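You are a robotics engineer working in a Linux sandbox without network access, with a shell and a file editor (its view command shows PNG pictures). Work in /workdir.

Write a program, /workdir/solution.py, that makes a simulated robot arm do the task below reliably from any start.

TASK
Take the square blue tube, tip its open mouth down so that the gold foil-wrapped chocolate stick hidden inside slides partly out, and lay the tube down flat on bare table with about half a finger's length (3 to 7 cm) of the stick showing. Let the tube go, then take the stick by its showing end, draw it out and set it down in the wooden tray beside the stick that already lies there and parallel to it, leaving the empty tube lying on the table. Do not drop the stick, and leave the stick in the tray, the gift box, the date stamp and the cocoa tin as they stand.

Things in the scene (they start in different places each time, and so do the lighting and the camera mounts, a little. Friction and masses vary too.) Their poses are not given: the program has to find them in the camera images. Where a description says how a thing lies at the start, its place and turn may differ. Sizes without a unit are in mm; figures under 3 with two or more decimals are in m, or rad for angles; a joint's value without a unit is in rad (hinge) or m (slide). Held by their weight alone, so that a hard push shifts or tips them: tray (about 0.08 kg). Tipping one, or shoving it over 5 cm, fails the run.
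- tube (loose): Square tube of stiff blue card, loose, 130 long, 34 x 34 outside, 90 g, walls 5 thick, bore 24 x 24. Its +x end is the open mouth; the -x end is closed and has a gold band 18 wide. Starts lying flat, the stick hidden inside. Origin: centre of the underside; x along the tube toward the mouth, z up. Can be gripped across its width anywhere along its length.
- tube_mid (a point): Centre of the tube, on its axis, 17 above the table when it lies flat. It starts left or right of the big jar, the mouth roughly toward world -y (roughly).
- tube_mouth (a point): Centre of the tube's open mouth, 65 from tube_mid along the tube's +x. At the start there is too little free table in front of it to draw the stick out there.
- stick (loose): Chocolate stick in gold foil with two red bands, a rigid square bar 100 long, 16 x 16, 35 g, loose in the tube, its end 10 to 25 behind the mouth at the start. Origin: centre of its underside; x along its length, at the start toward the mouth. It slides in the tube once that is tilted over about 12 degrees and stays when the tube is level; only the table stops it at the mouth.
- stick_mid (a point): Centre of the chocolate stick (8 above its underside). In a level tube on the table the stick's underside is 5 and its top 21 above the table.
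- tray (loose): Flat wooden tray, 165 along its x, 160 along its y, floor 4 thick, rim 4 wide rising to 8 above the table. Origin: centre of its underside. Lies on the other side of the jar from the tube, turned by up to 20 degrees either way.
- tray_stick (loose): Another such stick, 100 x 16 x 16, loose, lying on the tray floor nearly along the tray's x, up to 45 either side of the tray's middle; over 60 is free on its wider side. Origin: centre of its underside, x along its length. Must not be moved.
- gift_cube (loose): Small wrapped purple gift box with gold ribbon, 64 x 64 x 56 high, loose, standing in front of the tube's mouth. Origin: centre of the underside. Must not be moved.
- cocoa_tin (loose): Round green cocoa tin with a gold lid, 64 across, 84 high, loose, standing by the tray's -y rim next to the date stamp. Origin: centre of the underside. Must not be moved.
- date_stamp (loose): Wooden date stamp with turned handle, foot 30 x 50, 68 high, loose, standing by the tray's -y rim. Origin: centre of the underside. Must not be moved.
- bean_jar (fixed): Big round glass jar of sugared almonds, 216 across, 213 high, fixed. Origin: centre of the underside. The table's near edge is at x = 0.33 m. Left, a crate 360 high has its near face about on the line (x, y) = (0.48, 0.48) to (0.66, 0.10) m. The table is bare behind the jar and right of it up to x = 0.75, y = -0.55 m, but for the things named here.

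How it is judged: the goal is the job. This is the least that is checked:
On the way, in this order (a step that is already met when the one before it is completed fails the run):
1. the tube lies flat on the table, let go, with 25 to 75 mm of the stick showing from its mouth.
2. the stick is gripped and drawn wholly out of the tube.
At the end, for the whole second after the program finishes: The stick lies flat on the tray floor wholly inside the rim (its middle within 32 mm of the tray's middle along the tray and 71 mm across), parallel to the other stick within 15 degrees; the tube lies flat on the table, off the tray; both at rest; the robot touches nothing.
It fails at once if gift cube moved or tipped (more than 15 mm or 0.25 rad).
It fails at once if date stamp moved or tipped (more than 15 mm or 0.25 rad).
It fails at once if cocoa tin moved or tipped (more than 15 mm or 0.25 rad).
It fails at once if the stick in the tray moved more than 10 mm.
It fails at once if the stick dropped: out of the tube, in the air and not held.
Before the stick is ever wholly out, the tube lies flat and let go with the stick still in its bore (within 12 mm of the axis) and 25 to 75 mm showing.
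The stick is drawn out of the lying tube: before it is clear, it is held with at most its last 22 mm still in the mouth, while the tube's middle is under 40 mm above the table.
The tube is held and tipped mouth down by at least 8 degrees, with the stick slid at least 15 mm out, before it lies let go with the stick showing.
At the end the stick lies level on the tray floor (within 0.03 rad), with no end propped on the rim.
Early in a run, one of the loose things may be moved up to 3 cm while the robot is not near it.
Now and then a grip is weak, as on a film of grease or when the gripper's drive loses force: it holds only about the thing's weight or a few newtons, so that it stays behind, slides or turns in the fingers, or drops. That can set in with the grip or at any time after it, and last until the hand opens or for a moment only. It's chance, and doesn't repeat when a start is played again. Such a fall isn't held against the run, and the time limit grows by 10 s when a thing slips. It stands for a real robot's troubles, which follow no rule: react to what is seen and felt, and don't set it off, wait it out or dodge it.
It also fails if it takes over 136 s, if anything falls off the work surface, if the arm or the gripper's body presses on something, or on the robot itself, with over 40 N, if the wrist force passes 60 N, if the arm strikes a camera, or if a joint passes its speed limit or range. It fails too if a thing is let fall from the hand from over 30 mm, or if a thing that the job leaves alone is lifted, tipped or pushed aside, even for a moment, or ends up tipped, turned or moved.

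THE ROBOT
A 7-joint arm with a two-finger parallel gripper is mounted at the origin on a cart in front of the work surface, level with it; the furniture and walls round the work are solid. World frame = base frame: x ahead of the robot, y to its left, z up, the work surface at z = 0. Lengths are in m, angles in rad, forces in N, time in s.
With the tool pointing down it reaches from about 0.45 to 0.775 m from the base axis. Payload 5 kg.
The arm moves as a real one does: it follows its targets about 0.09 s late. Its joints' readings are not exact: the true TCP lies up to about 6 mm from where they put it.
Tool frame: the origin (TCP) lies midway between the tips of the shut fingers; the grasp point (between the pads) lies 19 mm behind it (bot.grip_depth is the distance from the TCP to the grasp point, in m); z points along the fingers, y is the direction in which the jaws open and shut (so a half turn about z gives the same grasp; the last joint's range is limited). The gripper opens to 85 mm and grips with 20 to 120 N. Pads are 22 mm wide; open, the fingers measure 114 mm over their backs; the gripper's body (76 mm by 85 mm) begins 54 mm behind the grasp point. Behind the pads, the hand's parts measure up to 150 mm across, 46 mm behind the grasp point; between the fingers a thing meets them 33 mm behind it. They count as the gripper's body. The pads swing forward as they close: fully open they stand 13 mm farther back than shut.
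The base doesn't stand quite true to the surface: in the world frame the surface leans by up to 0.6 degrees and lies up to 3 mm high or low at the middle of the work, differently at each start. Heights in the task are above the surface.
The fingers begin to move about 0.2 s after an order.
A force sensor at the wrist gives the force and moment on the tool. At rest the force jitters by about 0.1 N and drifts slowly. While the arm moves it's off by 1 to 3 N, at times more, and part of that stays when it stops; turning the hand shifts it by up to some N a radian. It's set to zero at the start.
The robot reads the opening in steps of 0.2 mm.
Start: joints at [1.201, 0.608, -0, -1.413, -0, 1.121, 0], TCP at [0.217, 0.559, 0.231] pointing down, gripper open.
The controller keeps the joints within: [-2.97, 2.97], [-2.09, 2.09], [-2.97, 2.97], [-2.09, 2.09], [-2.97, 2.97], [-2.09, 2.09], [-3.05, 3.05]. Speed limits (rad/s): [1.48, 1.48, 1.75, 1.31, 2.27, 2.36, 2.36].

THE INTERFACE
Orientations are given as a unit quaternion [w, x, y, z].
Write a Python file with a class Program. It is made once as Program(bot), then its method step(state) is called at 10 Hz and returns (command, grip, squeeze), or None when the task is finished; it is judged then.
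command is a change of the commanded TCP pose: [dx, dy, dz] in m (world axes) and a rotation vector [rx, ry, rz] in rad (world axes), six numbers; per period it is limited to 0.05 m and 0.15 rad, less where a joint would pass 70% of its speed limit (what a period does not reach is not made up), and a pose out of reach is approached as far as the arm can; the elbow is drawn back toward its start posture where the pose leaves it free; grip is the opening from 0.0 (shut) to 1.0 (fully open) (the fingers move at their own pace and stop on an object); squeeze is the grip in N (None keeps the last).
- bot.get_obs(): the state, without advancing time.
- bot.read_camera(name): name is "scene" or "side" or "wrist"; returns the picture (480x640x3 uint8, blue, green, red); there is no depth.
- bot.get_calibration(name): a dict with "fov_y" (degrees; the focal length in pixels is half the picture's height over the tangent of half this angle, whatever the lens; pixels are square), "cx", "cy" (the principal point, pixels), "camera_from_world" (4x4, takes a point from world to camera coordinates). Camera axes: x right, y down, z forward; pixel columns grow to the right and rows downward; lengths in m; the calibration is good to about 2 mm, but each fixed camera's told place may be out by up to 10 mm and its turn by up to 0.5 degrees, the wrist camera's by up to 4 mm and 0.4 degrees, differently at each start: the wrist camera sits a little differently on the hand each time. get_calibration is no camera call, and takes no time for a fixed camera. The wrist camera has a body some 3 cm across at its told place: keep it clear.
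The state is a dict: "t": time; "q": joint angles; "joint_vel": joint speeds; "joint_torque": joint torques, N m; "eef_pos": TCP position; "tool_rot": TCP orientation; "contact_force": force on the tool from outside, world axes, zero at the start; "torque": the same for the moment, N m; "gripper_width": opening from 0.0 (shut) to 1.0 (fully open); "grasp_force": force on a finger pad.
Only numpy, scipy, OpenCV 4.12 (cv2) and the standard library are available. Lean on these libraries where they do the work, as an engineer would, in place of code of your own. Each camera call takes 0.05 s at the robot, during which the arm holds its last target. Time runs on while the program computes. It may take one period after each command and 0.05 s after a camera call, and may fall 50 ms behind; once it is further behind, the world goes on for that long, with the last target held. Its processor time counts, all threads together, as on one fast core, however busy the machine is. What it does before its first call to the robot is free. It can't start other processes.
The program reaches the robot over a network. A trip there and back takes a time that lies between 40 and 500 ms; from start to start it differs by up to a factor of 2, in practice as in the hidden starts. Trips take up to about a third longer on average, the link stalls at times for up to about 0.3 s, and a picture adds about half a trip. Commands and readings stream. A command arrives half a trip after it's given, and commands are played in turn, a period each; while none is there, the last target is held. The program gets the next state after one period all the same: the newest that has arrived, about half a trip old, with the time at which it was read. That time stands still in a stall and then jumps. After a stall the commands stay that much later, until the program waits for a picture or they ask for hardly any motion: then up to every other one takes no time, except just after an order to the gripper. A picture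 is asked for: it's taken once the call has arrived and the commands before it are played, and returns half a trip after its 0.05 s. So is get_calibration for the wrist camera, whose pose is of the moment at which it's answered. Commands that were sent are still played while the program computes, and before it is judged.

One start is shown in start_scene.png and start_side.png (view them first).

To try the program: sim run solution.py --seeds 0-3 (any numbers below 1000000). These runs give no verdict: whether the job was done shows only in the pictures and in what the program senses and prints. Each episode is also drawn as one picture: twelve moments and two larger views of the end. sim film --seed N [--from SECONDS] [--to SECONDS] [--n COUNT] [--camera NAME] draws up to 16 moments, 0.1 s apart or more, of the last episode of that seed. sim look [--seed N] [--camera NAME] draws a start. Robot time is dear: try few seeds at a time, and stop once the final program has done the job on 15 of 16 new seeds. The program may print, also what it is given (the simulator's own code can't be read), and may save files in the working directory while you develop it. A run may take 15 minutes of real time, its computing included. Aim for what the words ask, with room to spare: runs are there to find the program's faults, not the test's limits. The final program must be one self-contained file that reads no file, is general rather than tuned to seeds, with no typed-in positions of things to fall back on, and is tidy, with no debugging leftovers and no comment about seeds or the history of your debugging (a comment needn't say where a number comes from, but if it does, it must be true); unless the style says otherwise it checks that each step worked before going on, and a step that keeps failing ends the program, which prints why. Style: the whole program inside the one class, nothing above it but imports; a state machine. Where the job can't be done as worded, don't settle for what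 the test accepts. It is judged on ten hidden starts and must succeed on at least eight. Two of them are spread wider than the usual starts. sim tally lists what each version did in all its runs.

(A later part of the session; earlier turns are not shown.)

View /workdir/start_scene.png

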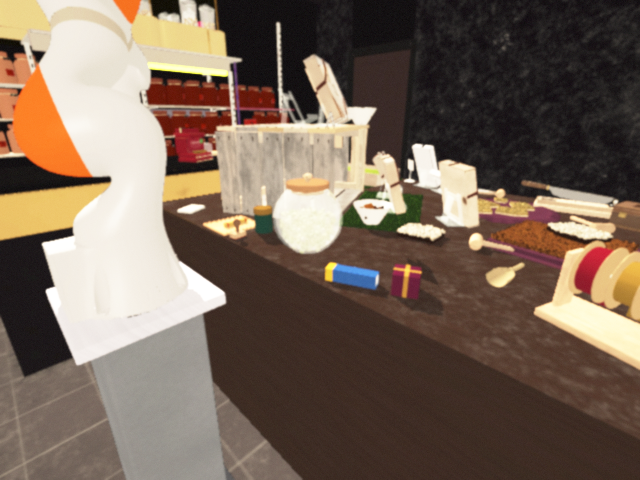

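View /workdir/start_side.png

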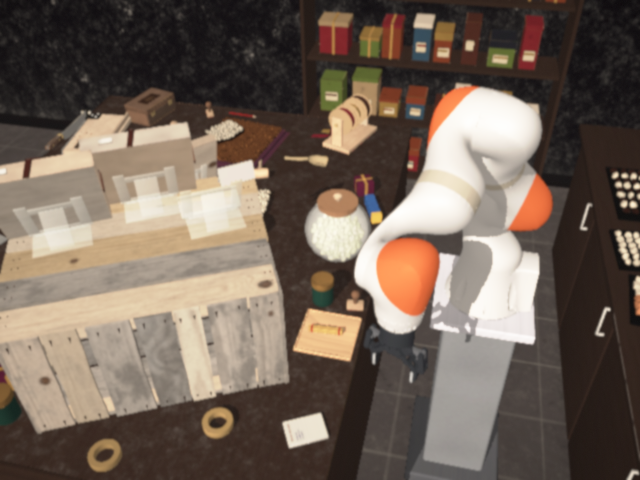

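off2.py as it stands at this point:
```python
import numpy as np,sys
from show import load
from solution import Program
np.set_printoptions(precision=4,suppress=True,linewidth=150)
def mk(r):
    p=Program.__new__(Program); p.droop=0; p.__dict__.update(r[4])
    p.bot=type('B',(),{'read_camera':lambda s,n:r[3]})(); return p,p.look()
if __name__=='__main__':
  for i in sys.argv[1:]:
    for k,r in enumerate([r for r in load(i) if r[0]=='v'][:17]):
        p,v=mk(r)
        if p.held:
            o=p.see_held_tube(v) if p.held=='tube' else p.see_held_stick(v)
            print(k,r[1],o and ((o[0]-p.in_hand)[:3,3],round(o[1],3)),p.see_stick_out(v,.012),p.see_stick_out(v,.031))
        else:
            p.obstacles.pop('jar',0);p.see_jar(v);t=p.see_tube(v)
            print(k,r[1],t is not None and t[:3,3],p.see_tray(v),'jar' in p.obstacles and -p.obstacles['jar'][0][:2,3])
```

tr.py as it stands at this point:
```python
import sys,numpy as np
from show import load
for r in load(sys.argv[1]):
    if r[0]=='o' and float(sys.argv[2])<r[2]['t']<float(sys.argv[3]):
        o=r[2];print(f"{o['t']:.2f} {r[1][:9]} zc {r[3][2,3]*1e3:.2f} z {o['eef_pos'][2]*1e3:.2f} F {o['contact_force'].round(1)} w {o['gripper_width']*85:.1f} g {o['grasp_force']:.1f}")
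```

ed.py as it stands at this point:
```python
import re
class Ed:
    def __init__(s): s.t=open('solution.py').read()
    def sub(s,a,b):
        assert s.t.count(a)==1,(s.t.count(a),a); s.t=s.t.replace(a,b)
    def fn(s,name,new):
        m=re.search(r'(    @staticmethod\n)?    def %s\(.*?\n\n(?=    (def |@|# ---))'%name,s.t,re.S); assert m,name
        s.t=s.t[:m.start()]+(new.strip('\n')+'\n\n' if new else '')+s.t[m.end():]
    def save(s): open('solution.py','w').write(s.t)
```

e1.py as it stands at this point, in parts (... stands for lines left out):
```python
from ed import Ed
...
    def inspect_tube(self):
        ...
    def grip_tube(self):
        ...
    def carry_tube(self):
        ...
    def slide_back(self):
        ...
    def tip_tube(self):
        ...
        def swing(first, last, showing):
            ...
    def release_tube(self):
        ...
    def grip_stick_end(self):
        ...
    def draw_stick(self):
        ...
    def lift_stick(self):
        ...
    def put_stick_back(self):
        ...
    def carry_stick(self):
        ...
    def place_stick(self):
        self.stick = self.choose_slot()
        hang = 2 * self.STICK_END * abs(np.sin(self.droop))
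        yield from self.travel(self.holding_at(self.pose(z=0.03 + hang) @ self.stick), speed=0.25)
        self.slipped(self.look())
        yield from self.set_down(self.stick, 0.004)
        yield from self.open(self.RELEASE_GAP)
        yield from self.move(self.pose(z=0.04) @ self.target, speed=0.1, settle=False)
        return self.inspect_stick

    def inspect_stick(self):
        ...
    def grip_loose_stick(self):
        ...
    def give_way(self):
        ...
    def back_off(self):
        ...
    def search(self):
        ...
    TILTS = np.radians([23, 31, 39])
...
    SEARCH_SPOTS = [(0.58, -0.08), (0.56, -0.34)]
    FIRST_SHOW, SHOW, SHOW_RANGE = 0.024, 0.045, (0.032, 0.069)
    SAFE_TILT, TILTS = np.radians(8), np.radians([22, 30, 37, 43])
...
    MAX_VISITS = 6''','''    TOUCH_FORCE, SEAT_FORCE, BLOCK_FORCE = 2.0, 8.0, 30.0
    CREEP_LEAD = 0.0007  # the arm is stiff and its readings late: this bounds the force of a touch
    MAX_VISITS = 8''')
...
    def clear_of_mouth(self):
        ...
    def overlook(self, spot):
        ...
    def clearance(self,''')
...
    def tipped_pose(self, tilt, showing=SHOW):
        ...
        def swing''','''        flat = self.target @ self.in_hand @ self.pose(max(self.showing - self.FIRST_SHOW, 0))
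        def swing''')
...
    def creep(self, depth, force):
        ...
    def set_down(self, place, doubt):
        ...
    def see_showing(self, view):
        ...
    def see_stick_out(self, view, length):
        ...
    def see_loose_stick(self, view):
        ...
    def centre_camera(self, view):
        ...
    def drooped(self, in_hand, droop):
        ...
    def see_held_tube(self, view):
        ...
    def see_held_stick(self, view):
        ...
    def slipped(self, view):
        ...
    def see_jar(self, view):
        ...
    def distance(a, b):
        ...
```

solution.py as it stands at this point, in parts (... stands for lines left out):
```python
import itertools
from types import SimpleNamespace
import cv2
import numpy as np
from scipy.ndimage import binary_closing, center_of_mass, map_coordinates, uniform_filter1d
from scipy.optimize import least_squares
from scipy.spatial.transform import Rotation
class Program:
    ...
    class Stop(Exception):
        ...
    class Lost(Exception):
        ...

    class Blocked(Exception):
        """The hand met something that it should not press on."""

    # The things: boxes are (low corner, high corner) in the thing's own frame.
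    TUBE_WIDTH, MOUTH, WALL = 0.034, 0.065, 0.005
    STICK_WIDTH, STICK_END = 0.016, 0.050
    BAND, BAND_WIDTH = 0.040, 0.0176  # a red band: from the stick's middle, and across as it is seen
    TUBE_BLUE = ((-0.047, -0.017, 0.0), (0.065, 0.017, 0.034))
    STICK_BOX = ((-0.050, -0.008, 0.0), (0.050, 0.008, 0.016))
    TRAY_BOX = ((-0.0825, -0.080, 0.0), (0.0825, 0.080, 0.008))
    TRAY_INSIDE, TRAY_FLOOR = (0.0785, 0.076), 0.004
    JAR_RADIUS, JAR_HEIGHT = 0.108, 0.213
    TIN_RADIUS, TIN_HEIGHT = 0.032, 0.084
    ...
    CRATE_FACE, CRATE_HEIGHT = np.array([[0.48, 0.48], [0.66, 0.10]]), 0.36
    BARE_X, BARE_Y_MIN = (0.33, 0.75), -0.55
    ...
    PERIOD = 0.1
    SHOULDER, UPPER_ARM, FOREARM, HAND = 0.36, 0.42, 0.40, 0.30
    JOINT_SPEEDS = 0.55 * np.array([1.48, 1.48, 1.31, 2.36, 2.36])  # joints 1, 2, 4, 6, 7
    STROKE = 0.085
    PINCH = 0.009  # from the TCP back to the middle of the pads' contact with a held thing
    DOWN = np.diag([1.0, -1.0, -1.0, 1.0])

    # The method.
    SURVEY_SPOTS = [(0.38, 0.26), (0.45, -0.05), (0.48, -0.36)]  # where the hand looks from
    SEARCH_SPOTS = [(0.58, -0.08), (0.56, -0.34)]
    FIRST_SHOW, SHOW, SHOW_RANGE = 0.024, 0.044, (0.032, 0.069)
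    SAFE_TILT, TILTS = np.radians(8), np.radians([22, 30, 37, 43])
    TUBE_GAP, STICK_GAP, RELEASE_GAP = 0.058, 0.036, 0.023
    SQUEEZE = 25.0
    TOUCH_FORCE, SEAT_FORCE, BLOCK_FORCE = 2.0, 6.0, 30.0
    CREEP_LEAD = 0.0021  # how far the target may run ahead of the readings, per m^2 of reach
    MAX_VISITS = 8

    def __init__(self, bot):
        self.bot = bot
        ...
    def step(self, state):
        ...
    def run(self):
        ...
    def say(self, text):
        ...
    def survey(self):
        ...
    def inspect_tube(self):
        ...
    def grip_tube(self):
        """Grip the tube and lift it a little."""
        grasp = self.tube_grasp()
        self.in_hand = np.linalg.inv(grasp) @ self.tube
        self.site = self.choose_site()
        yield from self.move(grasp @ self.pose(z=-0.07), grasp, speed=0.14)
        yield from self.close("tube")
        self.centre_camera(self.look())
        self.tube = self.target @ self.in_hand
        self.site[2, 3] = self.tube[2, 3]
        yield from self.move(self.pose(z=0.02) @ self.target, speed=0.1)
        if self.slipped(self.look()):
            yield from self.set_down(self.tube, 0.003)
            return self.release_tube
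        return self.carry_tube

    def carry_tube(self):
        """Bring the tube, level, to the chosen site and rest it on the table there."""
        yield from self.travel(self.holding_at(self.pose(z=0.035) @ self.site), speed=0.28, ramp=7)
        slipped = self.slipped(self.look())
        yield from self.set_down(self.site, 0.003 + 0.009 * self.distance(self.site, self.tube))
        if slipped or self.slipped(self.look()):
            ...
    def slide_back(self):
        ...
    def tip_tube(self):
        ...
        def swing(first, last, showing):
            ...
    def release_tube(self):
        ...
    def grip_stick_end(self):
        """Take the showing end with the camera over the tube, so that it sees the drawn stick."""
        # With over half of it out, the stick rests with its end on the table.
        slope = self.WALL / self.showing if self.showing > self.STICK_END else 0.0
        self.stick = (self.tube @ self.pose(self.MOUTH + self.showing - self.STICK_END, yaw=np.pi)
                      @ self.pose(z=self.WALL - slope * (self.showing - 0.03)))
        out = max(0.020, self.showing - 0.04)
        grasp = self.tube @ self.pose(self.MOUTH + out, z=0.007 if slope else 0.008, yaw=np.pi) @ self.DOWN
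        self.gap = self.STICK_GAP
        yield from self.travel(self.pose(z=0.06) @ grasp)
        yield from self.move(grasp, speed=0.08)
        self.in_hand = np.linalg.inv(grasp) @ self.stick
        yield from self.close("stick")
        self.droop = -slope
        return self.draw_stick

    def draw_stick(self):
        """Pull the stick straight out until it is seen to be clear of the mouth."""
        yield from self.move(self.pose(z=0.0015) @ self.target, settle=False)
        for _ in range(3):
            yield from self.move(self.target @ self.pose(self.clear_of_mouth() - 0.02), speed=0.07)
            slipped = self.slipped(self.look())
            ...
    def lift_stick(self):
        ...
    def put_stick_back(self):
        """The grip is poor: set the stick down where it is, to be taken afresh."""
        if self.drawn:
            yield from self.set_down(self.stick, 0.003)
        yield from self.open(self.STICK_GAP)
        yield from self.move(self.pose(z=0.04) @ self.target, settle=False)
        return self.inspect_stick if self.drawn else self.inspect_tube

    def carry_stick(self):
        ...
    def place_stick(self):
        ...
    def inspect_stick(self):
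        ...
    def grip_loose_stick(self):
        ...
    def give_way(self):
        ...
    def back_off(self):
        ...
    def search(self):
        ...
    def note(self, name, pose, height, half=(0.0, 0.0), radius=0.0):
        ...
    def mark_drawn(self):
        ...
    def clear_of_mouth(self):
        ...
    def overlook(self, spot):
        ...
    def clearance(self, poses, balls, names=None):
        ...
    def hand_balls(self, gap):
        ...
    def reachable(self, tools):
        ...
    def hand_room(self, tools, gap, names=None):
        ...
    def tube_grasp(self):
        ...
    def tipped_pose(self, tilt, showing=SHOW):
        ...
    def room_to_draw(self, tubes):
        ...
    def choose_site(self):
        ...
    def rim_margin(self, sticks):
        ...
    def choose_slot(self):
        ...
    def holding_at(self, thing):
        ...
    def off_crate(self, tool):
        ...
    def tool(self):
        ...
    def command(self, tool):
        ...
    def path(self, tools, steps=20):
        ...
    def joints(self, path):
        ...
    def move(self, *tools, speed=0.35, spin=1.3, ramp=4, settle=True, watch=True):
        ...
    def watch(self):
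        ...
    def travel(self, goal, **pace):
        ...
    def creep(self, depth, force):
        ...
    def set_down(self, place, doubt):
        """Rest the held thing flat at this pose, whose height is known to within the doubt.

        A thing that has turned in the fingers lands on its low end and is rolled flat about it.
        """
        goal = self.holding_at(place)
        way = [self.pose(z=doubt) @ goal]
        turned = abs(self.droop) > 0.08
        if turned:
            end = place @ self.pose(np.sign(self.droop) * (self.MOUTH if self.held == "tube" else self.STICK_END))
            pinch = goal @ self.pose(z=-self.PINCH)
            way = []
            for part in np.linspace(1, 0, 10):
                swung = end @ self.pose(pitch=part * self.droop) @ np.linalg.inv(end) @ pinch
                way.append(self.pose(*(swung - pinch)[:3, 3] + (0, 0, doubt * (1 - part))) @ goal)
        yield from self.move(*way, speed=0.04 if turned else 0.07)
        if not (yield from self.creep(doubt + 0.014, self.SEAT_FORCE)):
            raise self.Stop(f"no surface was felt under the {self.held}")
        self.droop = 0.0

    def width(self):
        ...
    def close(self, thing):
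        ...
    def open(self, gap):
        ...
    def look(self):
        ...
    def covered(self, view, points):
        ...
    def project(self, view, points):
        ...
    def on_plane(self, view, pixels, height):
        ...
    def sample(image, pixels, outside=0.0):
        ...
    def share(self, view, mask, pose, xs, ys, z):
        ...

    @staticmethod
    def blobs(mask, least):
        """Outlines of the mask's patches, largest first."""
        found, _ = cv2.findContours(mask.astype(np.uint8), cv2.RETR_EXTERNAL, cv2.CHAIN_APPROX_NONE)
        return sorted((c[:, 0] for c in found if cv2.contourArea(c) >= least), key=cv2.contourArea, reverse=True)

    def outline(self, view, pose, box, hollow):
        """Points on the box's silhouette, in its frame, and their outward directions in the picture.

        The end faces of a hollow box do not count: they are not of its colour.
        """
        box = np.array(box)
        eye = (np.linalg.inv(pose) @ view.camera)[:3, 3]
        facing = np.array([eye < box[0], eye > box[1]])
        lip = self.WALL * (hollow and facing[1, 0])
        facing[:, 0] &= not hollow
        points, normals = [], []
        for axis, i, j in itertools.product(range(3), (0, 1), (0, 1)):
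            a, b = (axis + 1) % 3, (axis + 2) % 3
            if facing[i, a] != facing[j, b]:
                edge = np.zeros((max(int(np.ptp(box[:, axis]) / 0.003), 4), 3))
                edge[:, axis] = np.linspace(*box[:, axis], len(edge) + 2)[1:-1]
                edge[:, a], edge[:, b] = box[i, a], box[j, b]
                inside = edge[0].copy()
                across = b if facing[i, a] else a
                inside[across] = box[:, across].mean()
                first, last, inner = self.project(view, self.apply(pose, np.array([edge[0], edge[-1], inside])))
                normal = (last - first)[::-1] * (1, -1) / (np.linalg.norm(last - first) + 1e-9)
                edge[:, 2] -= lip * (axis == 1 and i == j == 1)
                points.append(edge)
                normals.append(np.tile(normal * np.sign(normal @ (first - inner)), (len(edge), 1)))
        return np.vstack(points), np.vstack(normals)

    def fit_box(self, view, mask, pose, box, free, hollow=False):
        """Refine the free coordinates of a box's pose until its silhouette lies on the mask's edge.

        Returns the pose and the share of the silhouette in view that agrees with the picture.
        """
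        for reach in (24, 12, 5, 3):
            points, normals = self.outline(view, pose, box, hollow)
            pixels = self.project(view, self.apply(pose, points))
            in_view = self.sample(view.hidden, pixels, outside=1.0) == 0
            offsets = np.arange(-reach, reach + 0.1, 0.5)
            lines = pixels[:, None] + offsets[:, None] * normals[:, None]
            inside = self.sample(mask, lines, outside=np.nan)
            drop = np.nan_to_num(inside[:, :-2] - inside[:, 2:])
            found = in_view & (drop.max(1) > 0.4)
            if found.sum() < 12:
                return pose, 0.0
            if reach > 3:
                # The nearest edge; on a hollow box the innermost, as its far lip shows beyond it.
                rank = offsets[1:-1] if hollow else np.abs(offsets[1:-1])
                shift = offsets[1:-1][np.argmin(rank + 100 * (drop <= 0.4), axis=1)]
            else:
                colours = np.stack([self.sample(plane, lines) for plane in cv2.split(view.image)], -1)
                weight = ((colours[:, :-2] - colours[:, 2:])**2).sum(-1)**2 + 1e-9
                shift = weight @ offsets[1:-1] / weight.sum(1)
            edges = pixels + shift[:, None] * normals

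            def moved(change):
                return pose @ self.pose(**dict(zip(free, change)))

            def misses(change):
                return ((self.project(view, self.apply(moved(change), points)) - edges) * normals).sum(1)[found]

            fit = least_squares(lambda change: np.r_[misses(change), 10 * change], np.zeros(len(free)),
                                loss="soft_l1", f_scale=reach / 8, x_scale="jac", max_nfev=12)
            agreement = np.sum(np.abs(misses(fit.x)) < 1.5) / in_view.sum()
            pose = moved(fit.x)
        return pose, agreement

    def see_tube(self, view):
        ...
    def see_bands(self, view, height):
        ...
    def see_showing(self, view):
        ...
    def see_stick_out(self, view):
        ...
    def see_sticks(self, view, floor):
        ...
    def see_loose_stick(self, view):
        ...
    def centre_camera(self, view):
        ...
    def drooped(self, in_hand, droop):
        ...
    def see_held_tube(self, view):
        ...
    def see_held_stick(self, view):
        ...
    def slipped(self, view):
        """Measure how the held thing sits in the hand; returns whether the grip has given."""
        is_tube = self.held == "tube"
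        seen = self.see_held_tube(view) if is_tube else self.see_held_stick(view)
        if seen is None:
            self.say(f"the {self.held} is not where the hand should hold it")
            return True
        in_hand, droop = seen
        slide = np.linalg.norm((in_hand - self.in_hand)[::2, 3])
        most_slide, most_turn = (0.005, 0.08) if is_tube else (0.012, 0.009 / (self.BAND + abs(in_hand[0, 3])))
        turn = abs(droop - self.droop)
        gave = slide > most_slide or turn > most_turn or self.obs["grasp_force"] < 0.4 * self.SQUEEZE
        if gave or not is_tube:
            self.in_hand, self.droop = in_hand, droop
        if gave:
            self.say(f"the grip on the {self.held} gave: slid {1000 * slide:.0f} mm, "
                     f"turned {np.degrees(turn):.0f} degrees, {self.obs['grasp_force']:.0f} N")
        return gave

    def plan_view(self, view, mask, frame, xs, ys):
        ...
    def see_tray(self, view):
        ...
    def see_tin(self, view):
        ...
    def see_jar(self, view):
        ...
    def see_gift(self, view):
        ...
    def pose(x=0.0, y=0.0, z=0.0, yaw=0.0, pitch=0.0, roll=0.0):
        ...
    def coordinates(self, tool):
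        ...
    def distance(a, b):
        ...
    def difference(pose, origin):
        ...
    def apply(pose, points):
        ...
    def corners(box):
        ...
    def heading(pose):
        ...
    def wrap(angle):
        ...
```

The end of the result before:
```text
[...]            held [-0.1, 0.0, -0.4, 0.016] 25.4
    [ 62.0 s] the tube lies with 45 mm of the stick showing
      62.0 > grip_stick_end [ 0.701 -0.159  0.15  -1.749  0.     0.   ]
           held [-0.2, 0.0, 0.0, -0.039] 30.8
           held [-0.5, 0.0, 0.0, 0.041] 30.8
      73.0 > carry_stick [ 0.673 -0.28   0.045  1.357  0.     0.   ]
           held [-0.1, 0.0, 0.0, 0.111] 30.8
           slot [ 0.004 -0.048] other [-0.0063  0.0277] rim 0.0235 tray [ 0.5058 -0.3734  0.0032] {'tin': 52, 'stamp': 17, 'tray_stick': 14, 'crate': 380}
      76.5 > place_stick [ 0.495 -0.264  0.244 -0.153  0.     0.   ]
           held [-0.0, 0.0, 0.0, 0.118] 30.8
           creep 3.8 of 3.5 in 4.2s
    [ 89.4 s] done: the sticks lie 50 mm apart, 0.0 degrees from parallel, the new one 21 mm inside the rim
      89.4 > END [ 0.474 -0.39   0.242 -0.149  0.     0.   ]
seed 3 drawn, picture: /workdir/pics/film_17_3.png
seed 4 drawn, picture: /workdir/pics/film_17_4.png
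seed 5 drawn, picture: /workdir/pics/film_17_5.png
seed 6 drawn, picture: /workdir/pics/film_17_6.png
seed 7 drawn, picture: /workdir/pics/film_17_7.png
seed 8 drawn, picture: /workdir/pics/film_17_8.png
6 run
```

```bash
cd /workdir; python3 - <<'E'
from off2 import *
import cv2
rows=[]
for i in ('445810','456250','459308','464765'):
    V=[r for r in load(i) if r[0]=='v' and r[4]['held']=='stick']
    rows.append(np.hstack([cv2.resize(r[3][60:480,190:330],None,fx=1.7,fy=1.7) for r in V[:4]]))
cv2.imwrite('m.png',np.vstack([np.hstack(rows[:2]),np.hstack(rows[2:])]))
E
python3 tr.py 459308 48.3 51;python3 tr.py 464765 28.5 34.2 | awk 'NR%3==0'; sim film --seed 8 --from 70 --to 88 --n 6 --camera scene
```

View /workdir/m.png

```text
48.37 place_sti zc 57.73 z 59.05 F [ 0.1 -0.2 -1.3] w 14.9 g 27.0
48.92 place_sti zc 55.83 z 58.66 F [-0.  -0.1 -0.4] w 14.9 g 27.0
49.01 place_sti zc 52.99 z 58.67 F [ 0.2 -0.2 -0.4] w 14.9 g 27.0
49.10 place_sti zc 49.19 z 58.65 F [ 0.3 -0.3 -0.1] w 14.9 g 27.0
49.22 place_sti zc 45.40 z 57.93 F [ 0.3 -0.2 -0.5] w 14.9 g 27.0
49.31 place_sti zc 41.61 z 56.76 F [ 0.3 -0.2 -0.8] w 14.9 g 27.0
49.42 place_sti zc 37.82 z 54.80 F [ 0.5 -0.4  0.2] w 14.9 g 27.0
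49.46 place_sti zc 34.03 z 53.67 F [-0.3 -0.5  0.3] w 14.9 g 27.0
49.61 place_sti zc 30.26 z 48.31 F [-0.5 -0.3 -0.1] w 14.9 g 27.0
49.72 place_sti zc 26.55 z 44.21 F [ 0.8 -0.1 -0.1] w 14.9 g 27.0
49.82 place_sti zc 22.86 z 40.41 F [ 0.3 -1.  -0.2] w 14.9 g 27.0
49.89 place_sti zc 20.12 z 37.57 F [-0.2 -0.4 -0.4] w 14.9 g 27.0
49.99 place_sti zc 18.30 z 33.78 F [ 0.5 -0.4 -0.2] w 14.9 g 27.0
50.11 place_sti zc 17.38 z 29.40 F [-0.1 -0.9 -0.4] w 14.9 g 27.0
50.23 place_sti zc 17.38 z 25.07 F [-0.3 -0.1 -0.2] w 14.9 g 27.0
50.31 place_sti zc 17.38 z 22.29 F [-0.1  0.1  0.4] w 14.9 g 27.0
50.38 back_off zc 17.38 z 20.88 F [-4.2 -7.  46.8] w 14.9 g 32.9
50.49 back_off zc 17.38 z 19.20 F [ 4.  -3.9 30.6] w 14.9 g 34.9
50.61 back_off zc 17.38 z 18.50 F [-0.1 -7.  52.4] w 14.9 g 37.9
50.67 back_off zc 17.38 z 18.50 F [ 0.  -7.3 52.4] w 14.9 g 37.9
50.81 back_off zc 17.38 z 18.50 F [-0.2 -7.  52.3] w 14.9 g 37.9
50.92 back_off zc 17.38 z 18.44 F [ 3.  -0.2  1.7] w 16.3 g 0.1
28.79 carry_tub zc 10.06 z 11.14 F [ 0.5  1.  -0.5] w 33.5 g 25.0
29.04 carry_tub zc 9.50 z 10.58 F [ 0.7  1.  -0.6] w 33.5 g 24.9
29.38 carry_tub zc 9.14 z 10.22 F [-0.3  1.4  2.4] w 33.5 g 25.6
29.68 carry_tub zc 8.53 z 9.62 F [-0.3  1.2  2.7] w 33.5 g 26.2
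29.97 carry_tub zc 8.21 z 9.29 F [-0.1  1.3  2.7] w 33.5 g 26.5
30.29 carry_tub zc 7.57 z 8.65 F [-0.2  1.1  3. ] w 33.5 g 27.1
30.57 carry_tub zc 7.27 z 8.36 F [-0.1  1.3  2.8] w 33.5 g 27.3
30.89 carry_tub zc 6.74 z 7.71 F [0.1 1.1 2.7] w 33.5 g 28.0
31.17 carry_tub zc 6.34 z 7.43 F [0.2 1.4 2.9] w 33.5 g 28.2
31.48 carry_tub zc 5.93 z 6.92 F [0.1 1.3 2.6] w 33.5 g 28.7
31.78 carry_tub zc 5.39 z 6.47 F [0.1 1.3 3. ] w 33.5 g 29.2
32.10 carry_tub zc 4.96 z 6.04 F [-0.1  1.5  2.6] w 33.5 g 29.6
32.39 carry_tub zc 4.44 z 5.52 F [0.1 1.4 3. ] w 33.5 g 30.2
32.67 carry_tub zc 4.14 z 5.22 F [-0.4  1.8  3.2] w 33.5 g 30.5
32.98 carry_tub zc 3.44 z 4.52 F [-0.2  1.3  2.9] w 33.5 g 28.7
33.29 carry_tub zc 3.03 z 4.11 F [-0.5  1.2  2.7] w 33.5 g 28.6
33.58 carry_tub zc 2.46 z 3.54 F [-0.4  1.4  3. ] w 33.5 g 28.6
33.88 carry_tub zc 1.98 z 3.06 F [0.2 1.2 3. ] w 33.5 g 28.9
picture: /workdir/pics/part_1_8.png
```

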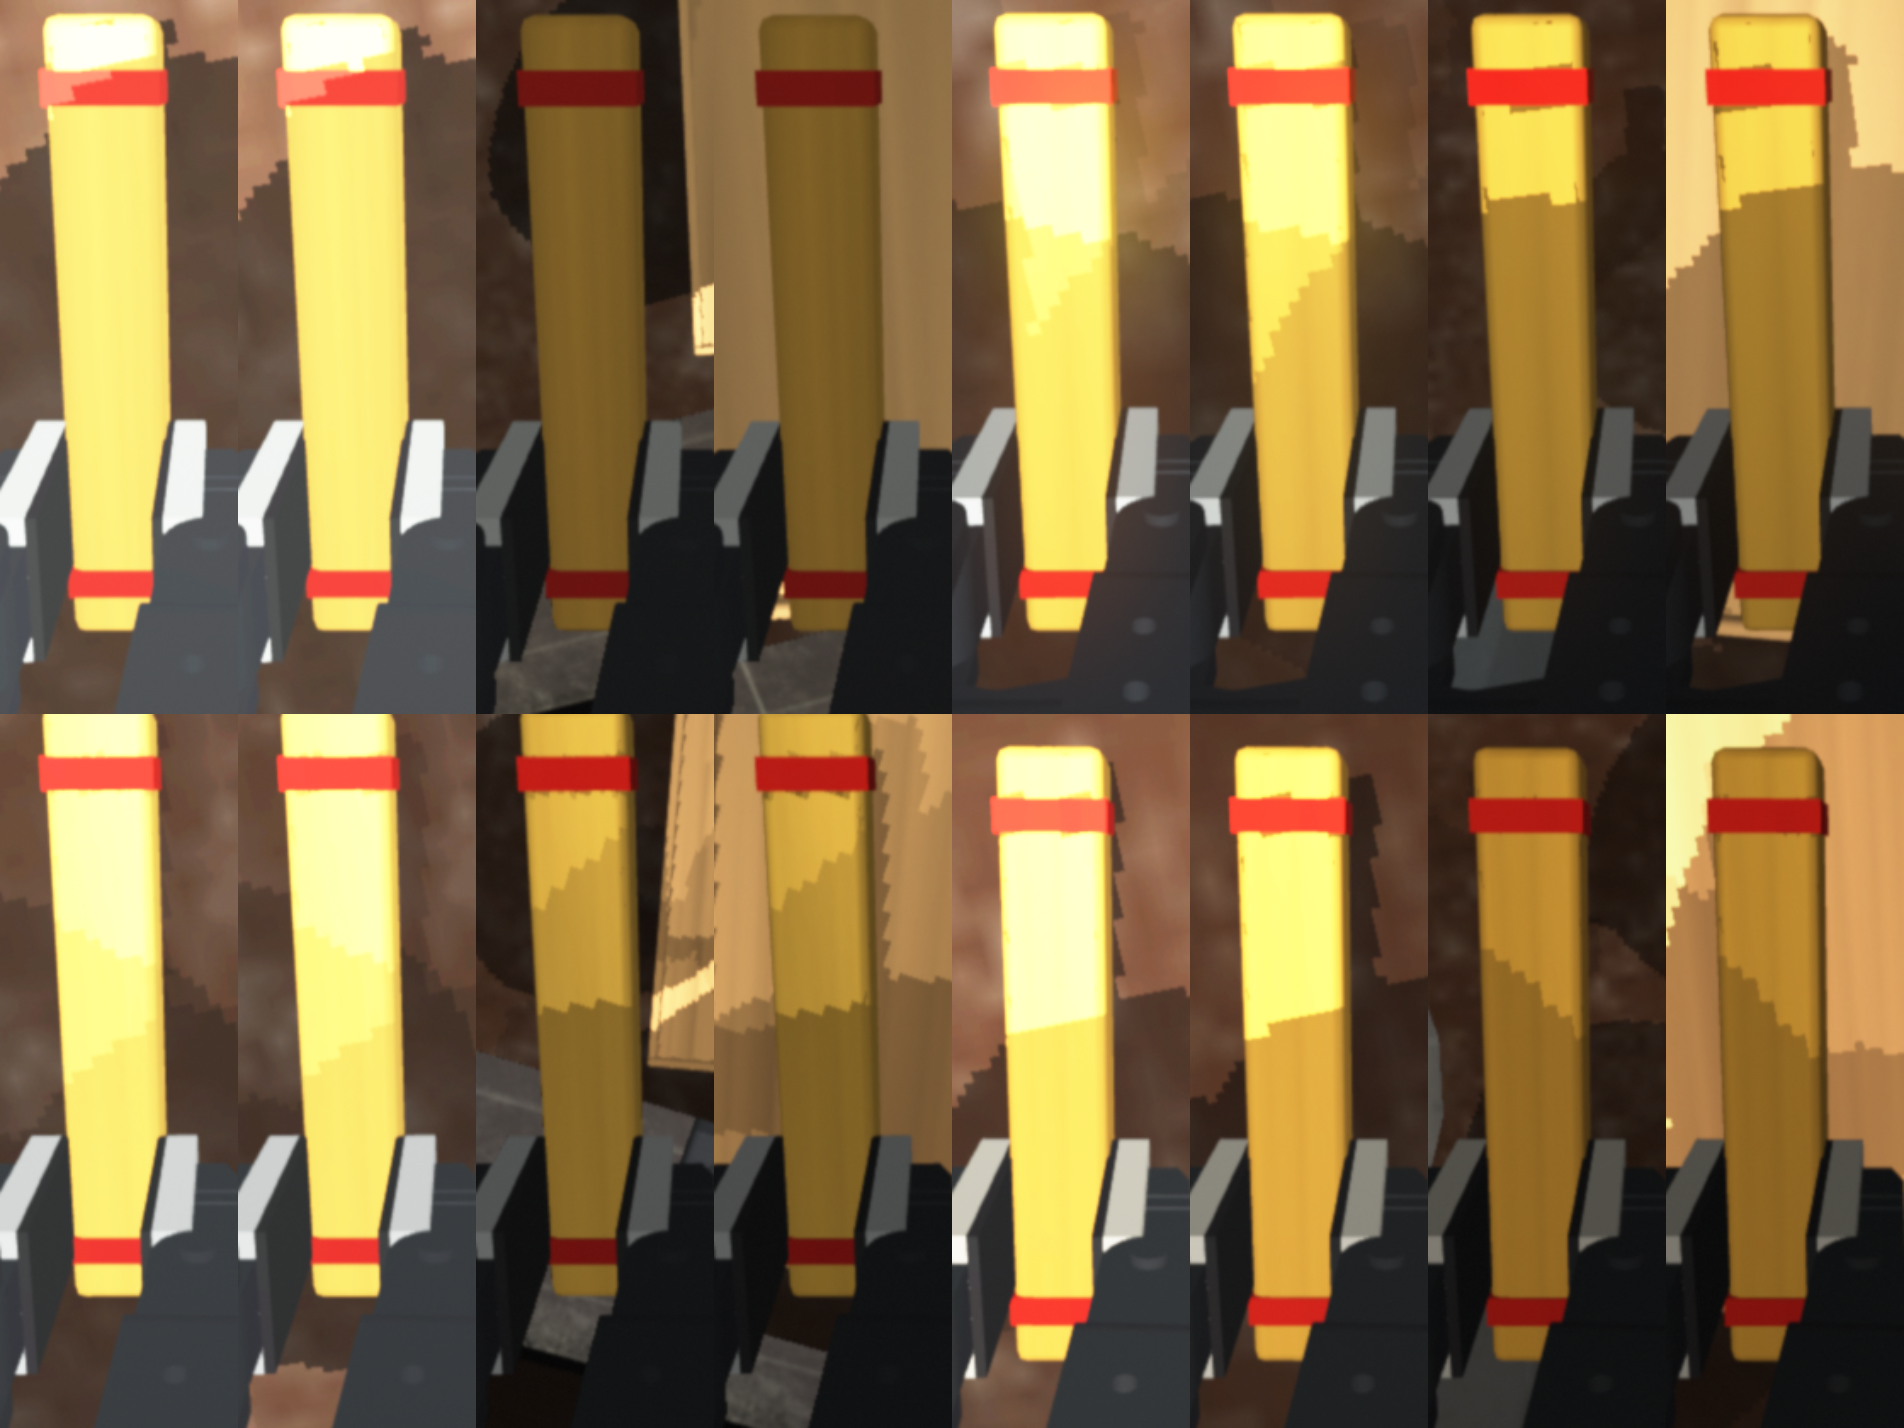

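```bash
cd /workdir; cat > off4.py <<'E'
from off2 import *
import cv2
ims=[]
for i in ('445810','456250','451306','448377','459308','464765'):
    print(i)
    for k,r in enumerate([r for r in load(i) if r[0]=='v']):
        if r[1] in('survey','carry_stick','inspect_stick','place_stick'):
            p,v=mk(r)
            if p.held: p.see_held_stick(v)
            ok=r[1]!='place_stick' and p.see_tray(v)
            if ok or r[1]=='place_stick':
                P=p.see_bands(v,p.tray[2,3]+.02);h=v.camera[2,3]-p.tray[2,3]-.02
                print('  ',r[1],p.tray[:3,3],'z by bands',[round(1e3*(p.tray[2,3]+h*(1-.08/np.linalg.norm(a-b))),1) for a,b in __import__('itertools').combinations(P,2) if .072<np.linalg.norm(a-b)<.088])
                if r[1] in('carry_stick','place_stick'):
                    im=v.image.copy()
                    for q in p.project(v,p.apply(p.tray,p.outline(v,p.tray,p.TRAY_BOX,False)[0])): cv2.circle(im,tuple(q.round().astype(int)),1,(255,0,0),-1)
                    ims.append(im)
    z=min(r[2]['eef_pos'][2] for r in load(i) if r[0]=='o' and r[1]=='place_stick'); print('   felt tray z',round(z*1e3-7,1))
cv2.imwrite('m.png',cv2.resize(np.vstack([np.hstack(ims[j:j+4]) for j in (0,4,8)]),None,fx=.75,fy=.75,interpolation=cv2.INTER_AREA))
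E
python3 off4.py
```

View /workdir/m.png

```text
445810
   survey [0.4307 0.2139 0.0007] z by bands [np.float64(1.1)]
   carry_stick [0.4321 0.2131 0.0005] z by bands [np.float64(0.6)]
   place_stick [0.4321 0.2131 0.0005] z by bands []
   inspect_stick [0.4324 0.213  0.0011] z by bands [np.float64(0.9), np.float64(1.6)]
   felt tray z -0.0
456250
   survey [ 0.488  -0.4085  0.0036] z by bands [np.float64(2.3)]
   carry_stick [ 0.4873 -0.4104  0.0021] z by bands [np.float64(4.6)]
   place_stick [ 0.4873 -0.4104  0.0021] z by bands []
   inspect_stick [ 0.4877 -0.4102  0.0035] z by bands [np.float64(4.4), np.float64(4.4), np.float64(28.1)]
   felt tray z 5.0
451306
   survey [0.4563 0.2456 0.0024] z by bands [np.float64(4.1)]
   carry_stick [0.456  0.2449 0.0019] z by bands [np.float64(4.4)]
   place_stick [0.456  0.2449 0.0019] z by bands [np.float64(2.1)]
   inspect_stick [0.4567 0.2451 0.0023] z by bands [np.float64(3.3), np.float64(2.7), np.float64(31.2)]
   felt tray z 2.8
448377
   survey [ 0.4817 -0.2894  0.0045] z by bands [np.float64(3.8)]
   survey [ 0.484  -0.2889  0.0089] z by bands [np.float64(9.2)]
   carry_stick [ 0.4838 -0.2894  0.0065] z by bands [np.float64(8.6)]
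   place_stick [ 0.4838 -0.2894  0.0065] z by bands []
   inspect_stick [ 0.4844 -0.2896  0.0078] z by bands [np.float64(8.3), np.float64(9.0), np.float64(40.0)]
   felt tray z 6.8
459308
   survey [0.4559 0.2547 0.0061] z by bands [np.float64(6.7)]
   carry_stick [0.4577 0.2527 0.0069] z by bands [np.float64(6.5)]
   place_stick [0.4577 0.2527 0.0069] z by bands []
   inspect_stick [0.4576 0.2528 0.0067] z by bands [np.float64(8.1), np.float64(7.8)]
   felt tray z 15.3
464765
   survey [ 0.5067 -0.3706  0.0036] z by bands [np.float64(3.2)]
   carry_stick [ 0.5058 -0.3734  0.0032] z by bands [np.float64(3.4)]
   place_stick [ 0.5058 -0.3734  0.0032] z by bands []
   inspect_stick [ 0.5069 -0.3738  0.0033] z by bands [np.float64(4.9), np.float64(4.2)]
   felt tray z 2.8
```

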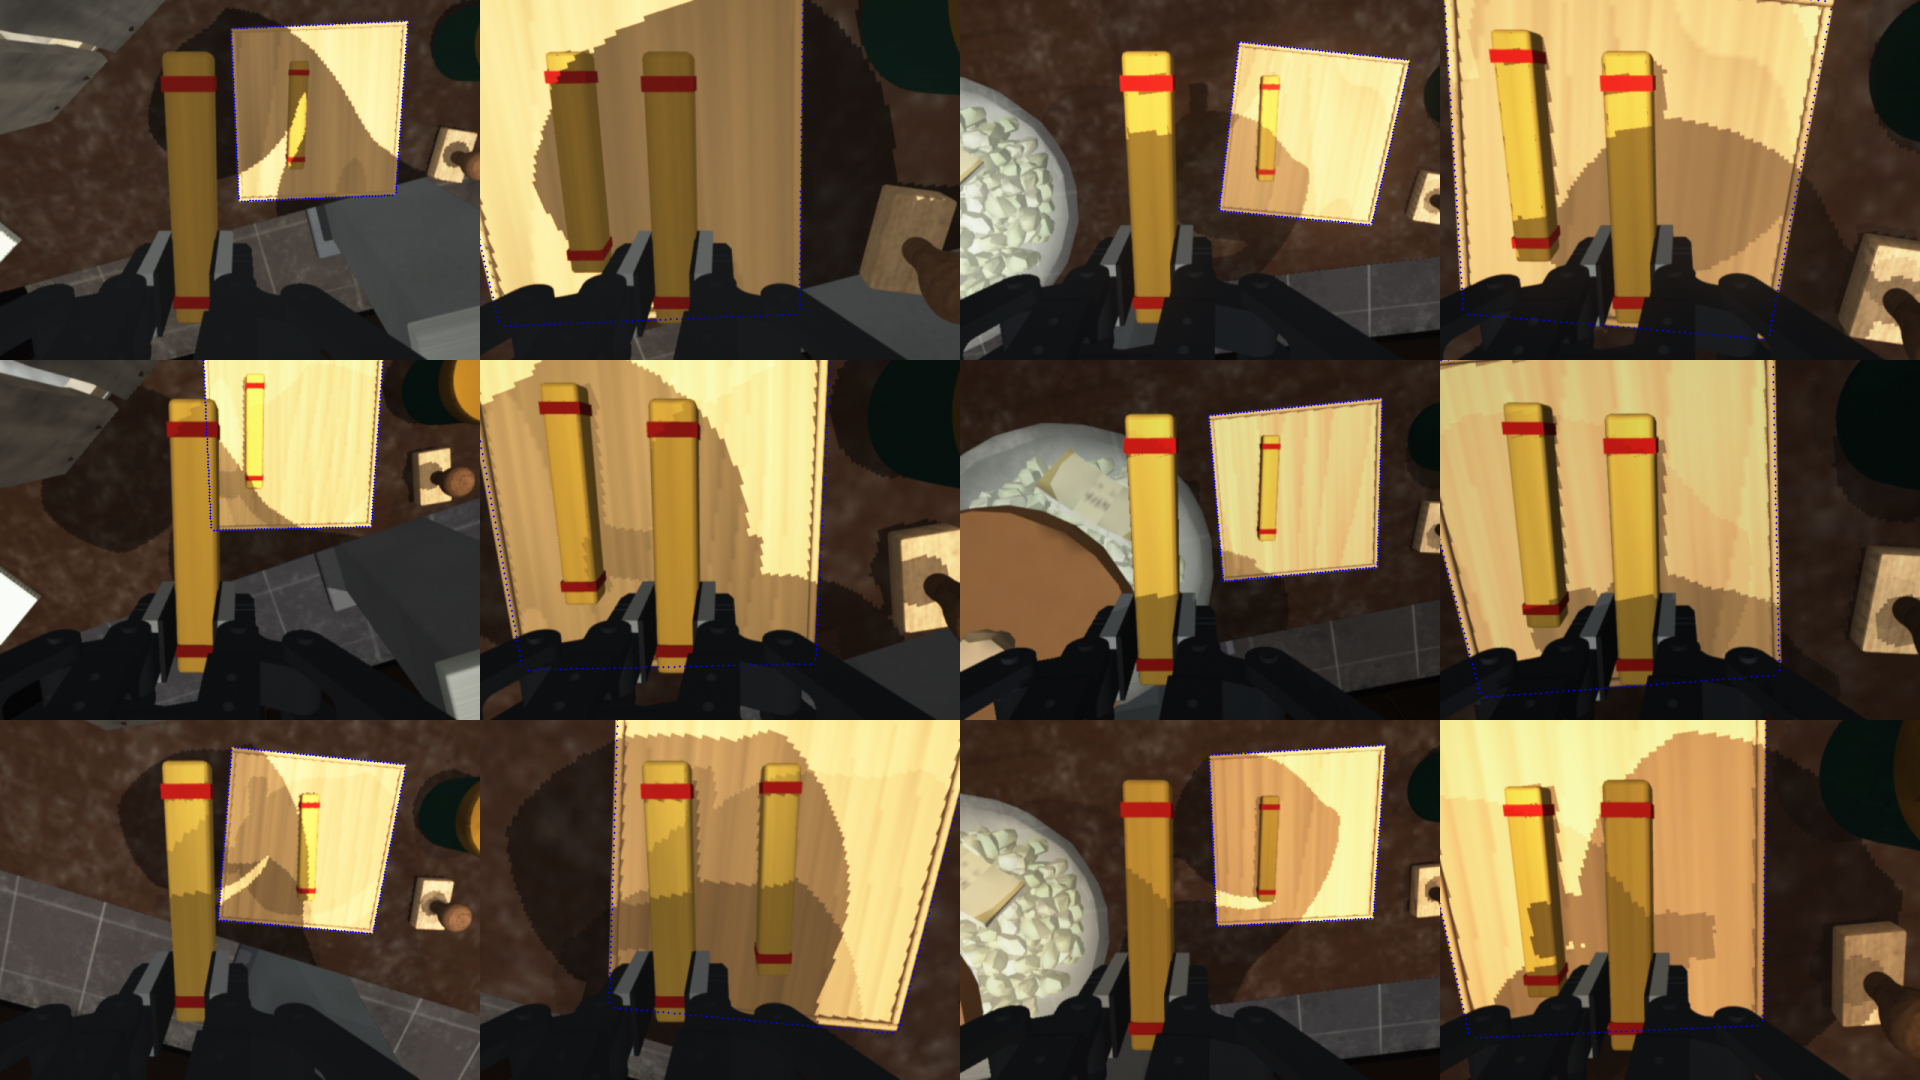

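```bash
cd /workdir; sim film --seed 7 --from 48.3 --to 51.3 --n 16 --camera wrist; python3 tr.py 459308 36.5 42 | awk 'NR%3==0'; ls -t pics | head -1 | xargs -I{} cp pics/{} m.png
```

View /workdir/m.png

```text
picture: /workdir/pics/part_2_7.png
36.83 grip_stic zc 14.03 z 37.92 F [-1.1  0.2  0.1] w 35.9 g 0.0
37.11 grip_stic zc 14.03 z 19.26 F [ 0.3 -0.3 -0.3] w 35.9 g 0.0
37.42 grip_stic zc 14.03 z 14.02 F [-0.  -0.3  0.3] w 35.9 g 0.0
37.70 grip_stic zc 14.03 z 14.03 F [-0.3 -0.1  0.2] w 35.9 g 0.0
38.03 grip_stic zc 14.03 z 14.10 F [-0.2 -0.1  1.4] w 15.1 g 29.0
38.31 draw_stic zc 15.16 z 14.04 F [0.1 0.1 0.3] w 15.9 g 1.8
38.62 draw_stic zc 15.53 z 14.51 F [ 0.   0.1 -0. ] w 15.9 g 1.6
38.92 draw_stic zc 15.53 z 15.50 F [0.3 0.5 0.1] w 15.9 g 1.5
39.22 draw_stic zc 15.53 z 15.53 F [-0.3  0.3  0.3] w 15.9 g 1.5
39.52 draw_stic zc 15.53 z 15.53 F [ 0.2 -0.2 -0.2] w 15.9 g 1.6
39.82 draw_stic zc 15.53 z 15.53 F [-0.1 -0.2  0. ] w 15.9 g 1.6
40.12 draw_stic zc 15.53 z 15.58 F [0.1 0.4 0.9] w 14.9 g 27.2
40.86 lift_stic zc 21.78 z 15.55 F [0.3 0.  0.1] w 14.9 g 27.1
41.18 lift_stic zc 38.45 z 17.34 F [-0.1  0.  -0.7] w 14.9 g 27.0
41.48 lift_stic zc 40.53 z 31.55 F [ 0.4 -0.2 -0.5] w 14.9 g 27.0
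41.78 carry_sti zc 49.06 z 40.51 F [-0.3 -0.1 -1. ] w 14.9 g 27.0
```

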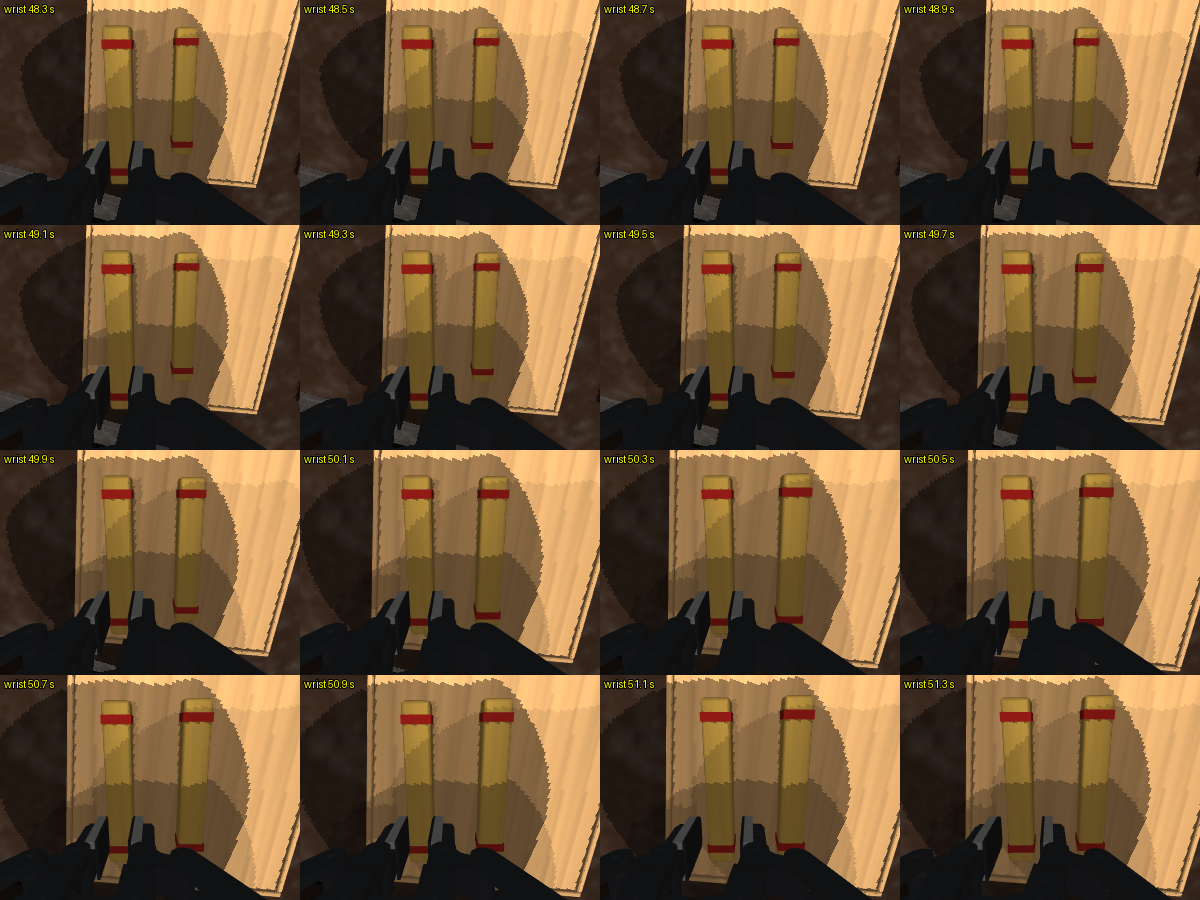

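```bash
cd /workdir; cat > e5.py <<'E'
from ed import Ed
e=Ed()
e.fn('see_held_stick','''
    def see_held_bands(self, view):
        """Each red band's top left edge in the tool frame, were it on the held stick, and its width."""
        eye, bands = self.mount[:3, 3], []
        for blob in self.blobs(view.red, 40):
            left, _, width, _ = cv2.boundingRect(blob)
            ends = blob[np.abs(blob[:, 0] - left - min(10, width // 2)) < 4, 1]
            row, columns = (ends.min() + ends.max()) / 2, left + np.arange(-3, 6, 0.5)
            line = np.c_[columns, np.full(len(columns), row)]
            pixel = np.array([self.sharpest(view, line, columns), row])
            ray = self.mount[:3, :3] @ np.r_[(pixel - self.centre) / self.focal, 1.0]
            depth = (-self.BAND_WIDTH / 2 - eye[1]) / min(ray[1], -1e-6)
            if 0.08 < depth < 0.25:
                bands.append((eye + depth * ray, width * depth / self.focal))
        return bands

    def see_held_stick(self, view):
        """The held stick's pose in the hand and its droop, or None; marks what it hides in the view."""
        eye, bands = self.mount[:3, 3], self.see_held_bands(view)
        far = next((at for at, width in bands if at[0] > 0 and abs(width - self.BAND_WIDTH) < 0.005), None)
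        if far is None:
            return None
        near = next((at for at, _ in bands
                     if at[0] < 0 and abs(np.linalg.norm(far - at) - 2 * self.BAND) < 0.008), None)
        if near is not None:  # the bands' known spacing fixes the scale
            scale = 2 * self.BAND / np.linalg.norm(far - near)
            along, _, up = (far - near) @ self.in_hand[:3, :3]
            far, droop = eye + scale * (far - eye), -np.arctan2(up, along)
        else:  # take it that the stick has only turned and slid lengthwise
            along, _, up = (far + (0, 0, self.PINCH)) @ self.in_hand[:3, :3]
            rise = self.STICK_WIDTH - (np.linalg.inv(self.in_hand) @ self.pose(z=-self.PINCH))[2, 3]
            droop = np.arcsin(np.clip(rise / np.hypot(along, up), -1, 1)) - np.arctan2(up, along)
        seen = self.drooped(self.in_hand, droop)
        seen[:3:2, 3] += (far - (seen @ self.pose(self.BAND, z=self.STICK_WIDTH))[:3, 3])[::2]
        grown = np.array(self.STICK_BOX) + [[-0.003], [0.003]]
        view.hidden |= self.covered(view, self.apply(self.target @ seen, self.corners(grown)))
        return self.drooped(seen, -droop), droop
''')
e.sub('''                colours = np.stack([self.sample(plane, lines) for plane in cv2.split(view.image)], -1)
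                weight = ((colours[:, :-2] - colours[:, 2:])**2).sum(-1)**2 + 1e-9
                shift = weight @ offsets[1:-1] / weight.sum(1)
''','''                shift = self.sharpest(view, lines, offsets)
''')
e.sub("    def outline(self",'''    def sharpest(self, view, lines, offsets):
        """The offset along each line of pixels at which the colour changes most sharply."""
        colours = np.stack([self.sample(plane, lines) for plane in cv2.split(view.image)])
        weight = ((colours[..., :-2] - colours[..., 2:])**2).sum(0)**2 + 1e-9
        return weight @ offsets[1:-1] / weight.sum(-1)

    def outline(self''')
e.sub("0.040, 0.0176  # a red band: from the stick's middle, and across as it is seen","0.040, 0.017  # a red band: from the stick's middle, and across")
e.sub('''        slide = np.linalg.norm((in_hand - self.in_hand)[::2, 3])
        most_slide, most_turn = (0.005, 0.08) if is_tube else (0.012, 0.009 / (self.BAND + abs(in_hand[0, 3])))
        turn = abs(droop - self.droop)
        gave = slide > most_slide or turn > most_turn or self.obs["grasp_force"] < 0.4 * self.SQUEEZE
''','''        slide, _, sink = np.abs((in_hand - self.in_hand)[:3, 3])
        turn = abs(droop - self.droop)
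        most_slide, most_turn = (0.004, 0.08) if is_tube else (0.012, 0.14)
        gave = (slide > most_slide or sink > 0.004 or turn > most_turn
                or self.obs["grasp_force"] < 0.4 * self.SQUEEZE)
''')
e.sub("{1000 * slide:.0f}","{1000 * np.hypot(slide, sink):.0f}")
e.sub("SQUEEZE = 25.0","SQUEEZE = 20.0")
e.sub('''            yield from self.set_down(self.stick, 0.003)
''','''            yield from self.set_down(self.stick, 0.004)
        else:
            yield from self.creep(0.008, self.TOUCH_FORCE)
''')
e.sub('''        goal = self.holding_at(place)
        way = [self.pose(z=doubt) @ goal]
        turned = abs(self.droop) > 0.08
''','''        goal = self.holding_at(place)
        turned = abs(self.droop) > 0.08
        doubt += 0.005 * turned
        way = [self.pose(z=doubt) @ goal]
''')
e.save()
E
python3 e5.py; python3 - <<'E'
from off2 import *
for i in ('445810','456250','451306','448377','459308','464765','460060'):
    L=load(i);V=[r for r in L if r[0]=='v' and r[4]['held']=='stick'];g=V[0][4]['in_hand'];o=[]
    for r in V[:4]:
        p,v=mk(r)
        if i!='460060':p.in_hand=g
        h=p.see_held_stick(v);o.append(h and ((h[0]-p.in_hand)[:3:2,3]*1e3).round(1).tolist()+[round(float(h[1]),3)])
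    print(i,o,'minforce',min(r[2]['grasp_force'] for r in L if r[0]=='o' and r[1] in('carry_tube','tip_tube','draw_stick','carry_stick')))
E
```

```text
445810 [[1.3, -2.0, -0.018], [1.2, -1.8, -0.017], [1.2, -1.7, -0.001], [1.2, -1.8, 0.006]] minforce 24.93437385186553
456250 [[2.2, -2.2, -0.019], [2.4, -2.6, -0.021], [2.2, -2.2, -0.008], [2.0, -1.8, 0.018]] minforce 24.935133084654808
451306 [[6.9, -1.0, 0.04], [6.9, -1.0, 0.04], [6.8, -1.0, 0.055], [6.7, -0.8, 0.058]] minforce 6.746091619133949
448377 [[0.7, -2.6, -0.027], [0.8, -2.5, -0.028], [0.6, -2.3, -0.012], [0.4, -2.0, 0.002]] minforce 24.98411938548088
459308 [[5.3, 5.1, -0.095], [5.3, 5.1, -0.096], [5.2, 5.4, -0.081], [5.1, 5.7, -0.076]] minforce 1.3380411453545094
464765 [[-0.9, -1.3, 0.09], [-0.8, -1.7, 0.09], [-0.9, -1.4, 0.107], [-0.9, -1.3, 0.125]] minforce 7.757385671138763
460060 [[-1.4, -1.8, -0.065], [-0.8, 0.1, 0.003], [-0.7, 0.4, 0.006], [-0.7, 0.1, 0.006]] minforce 25.008955523371696
```

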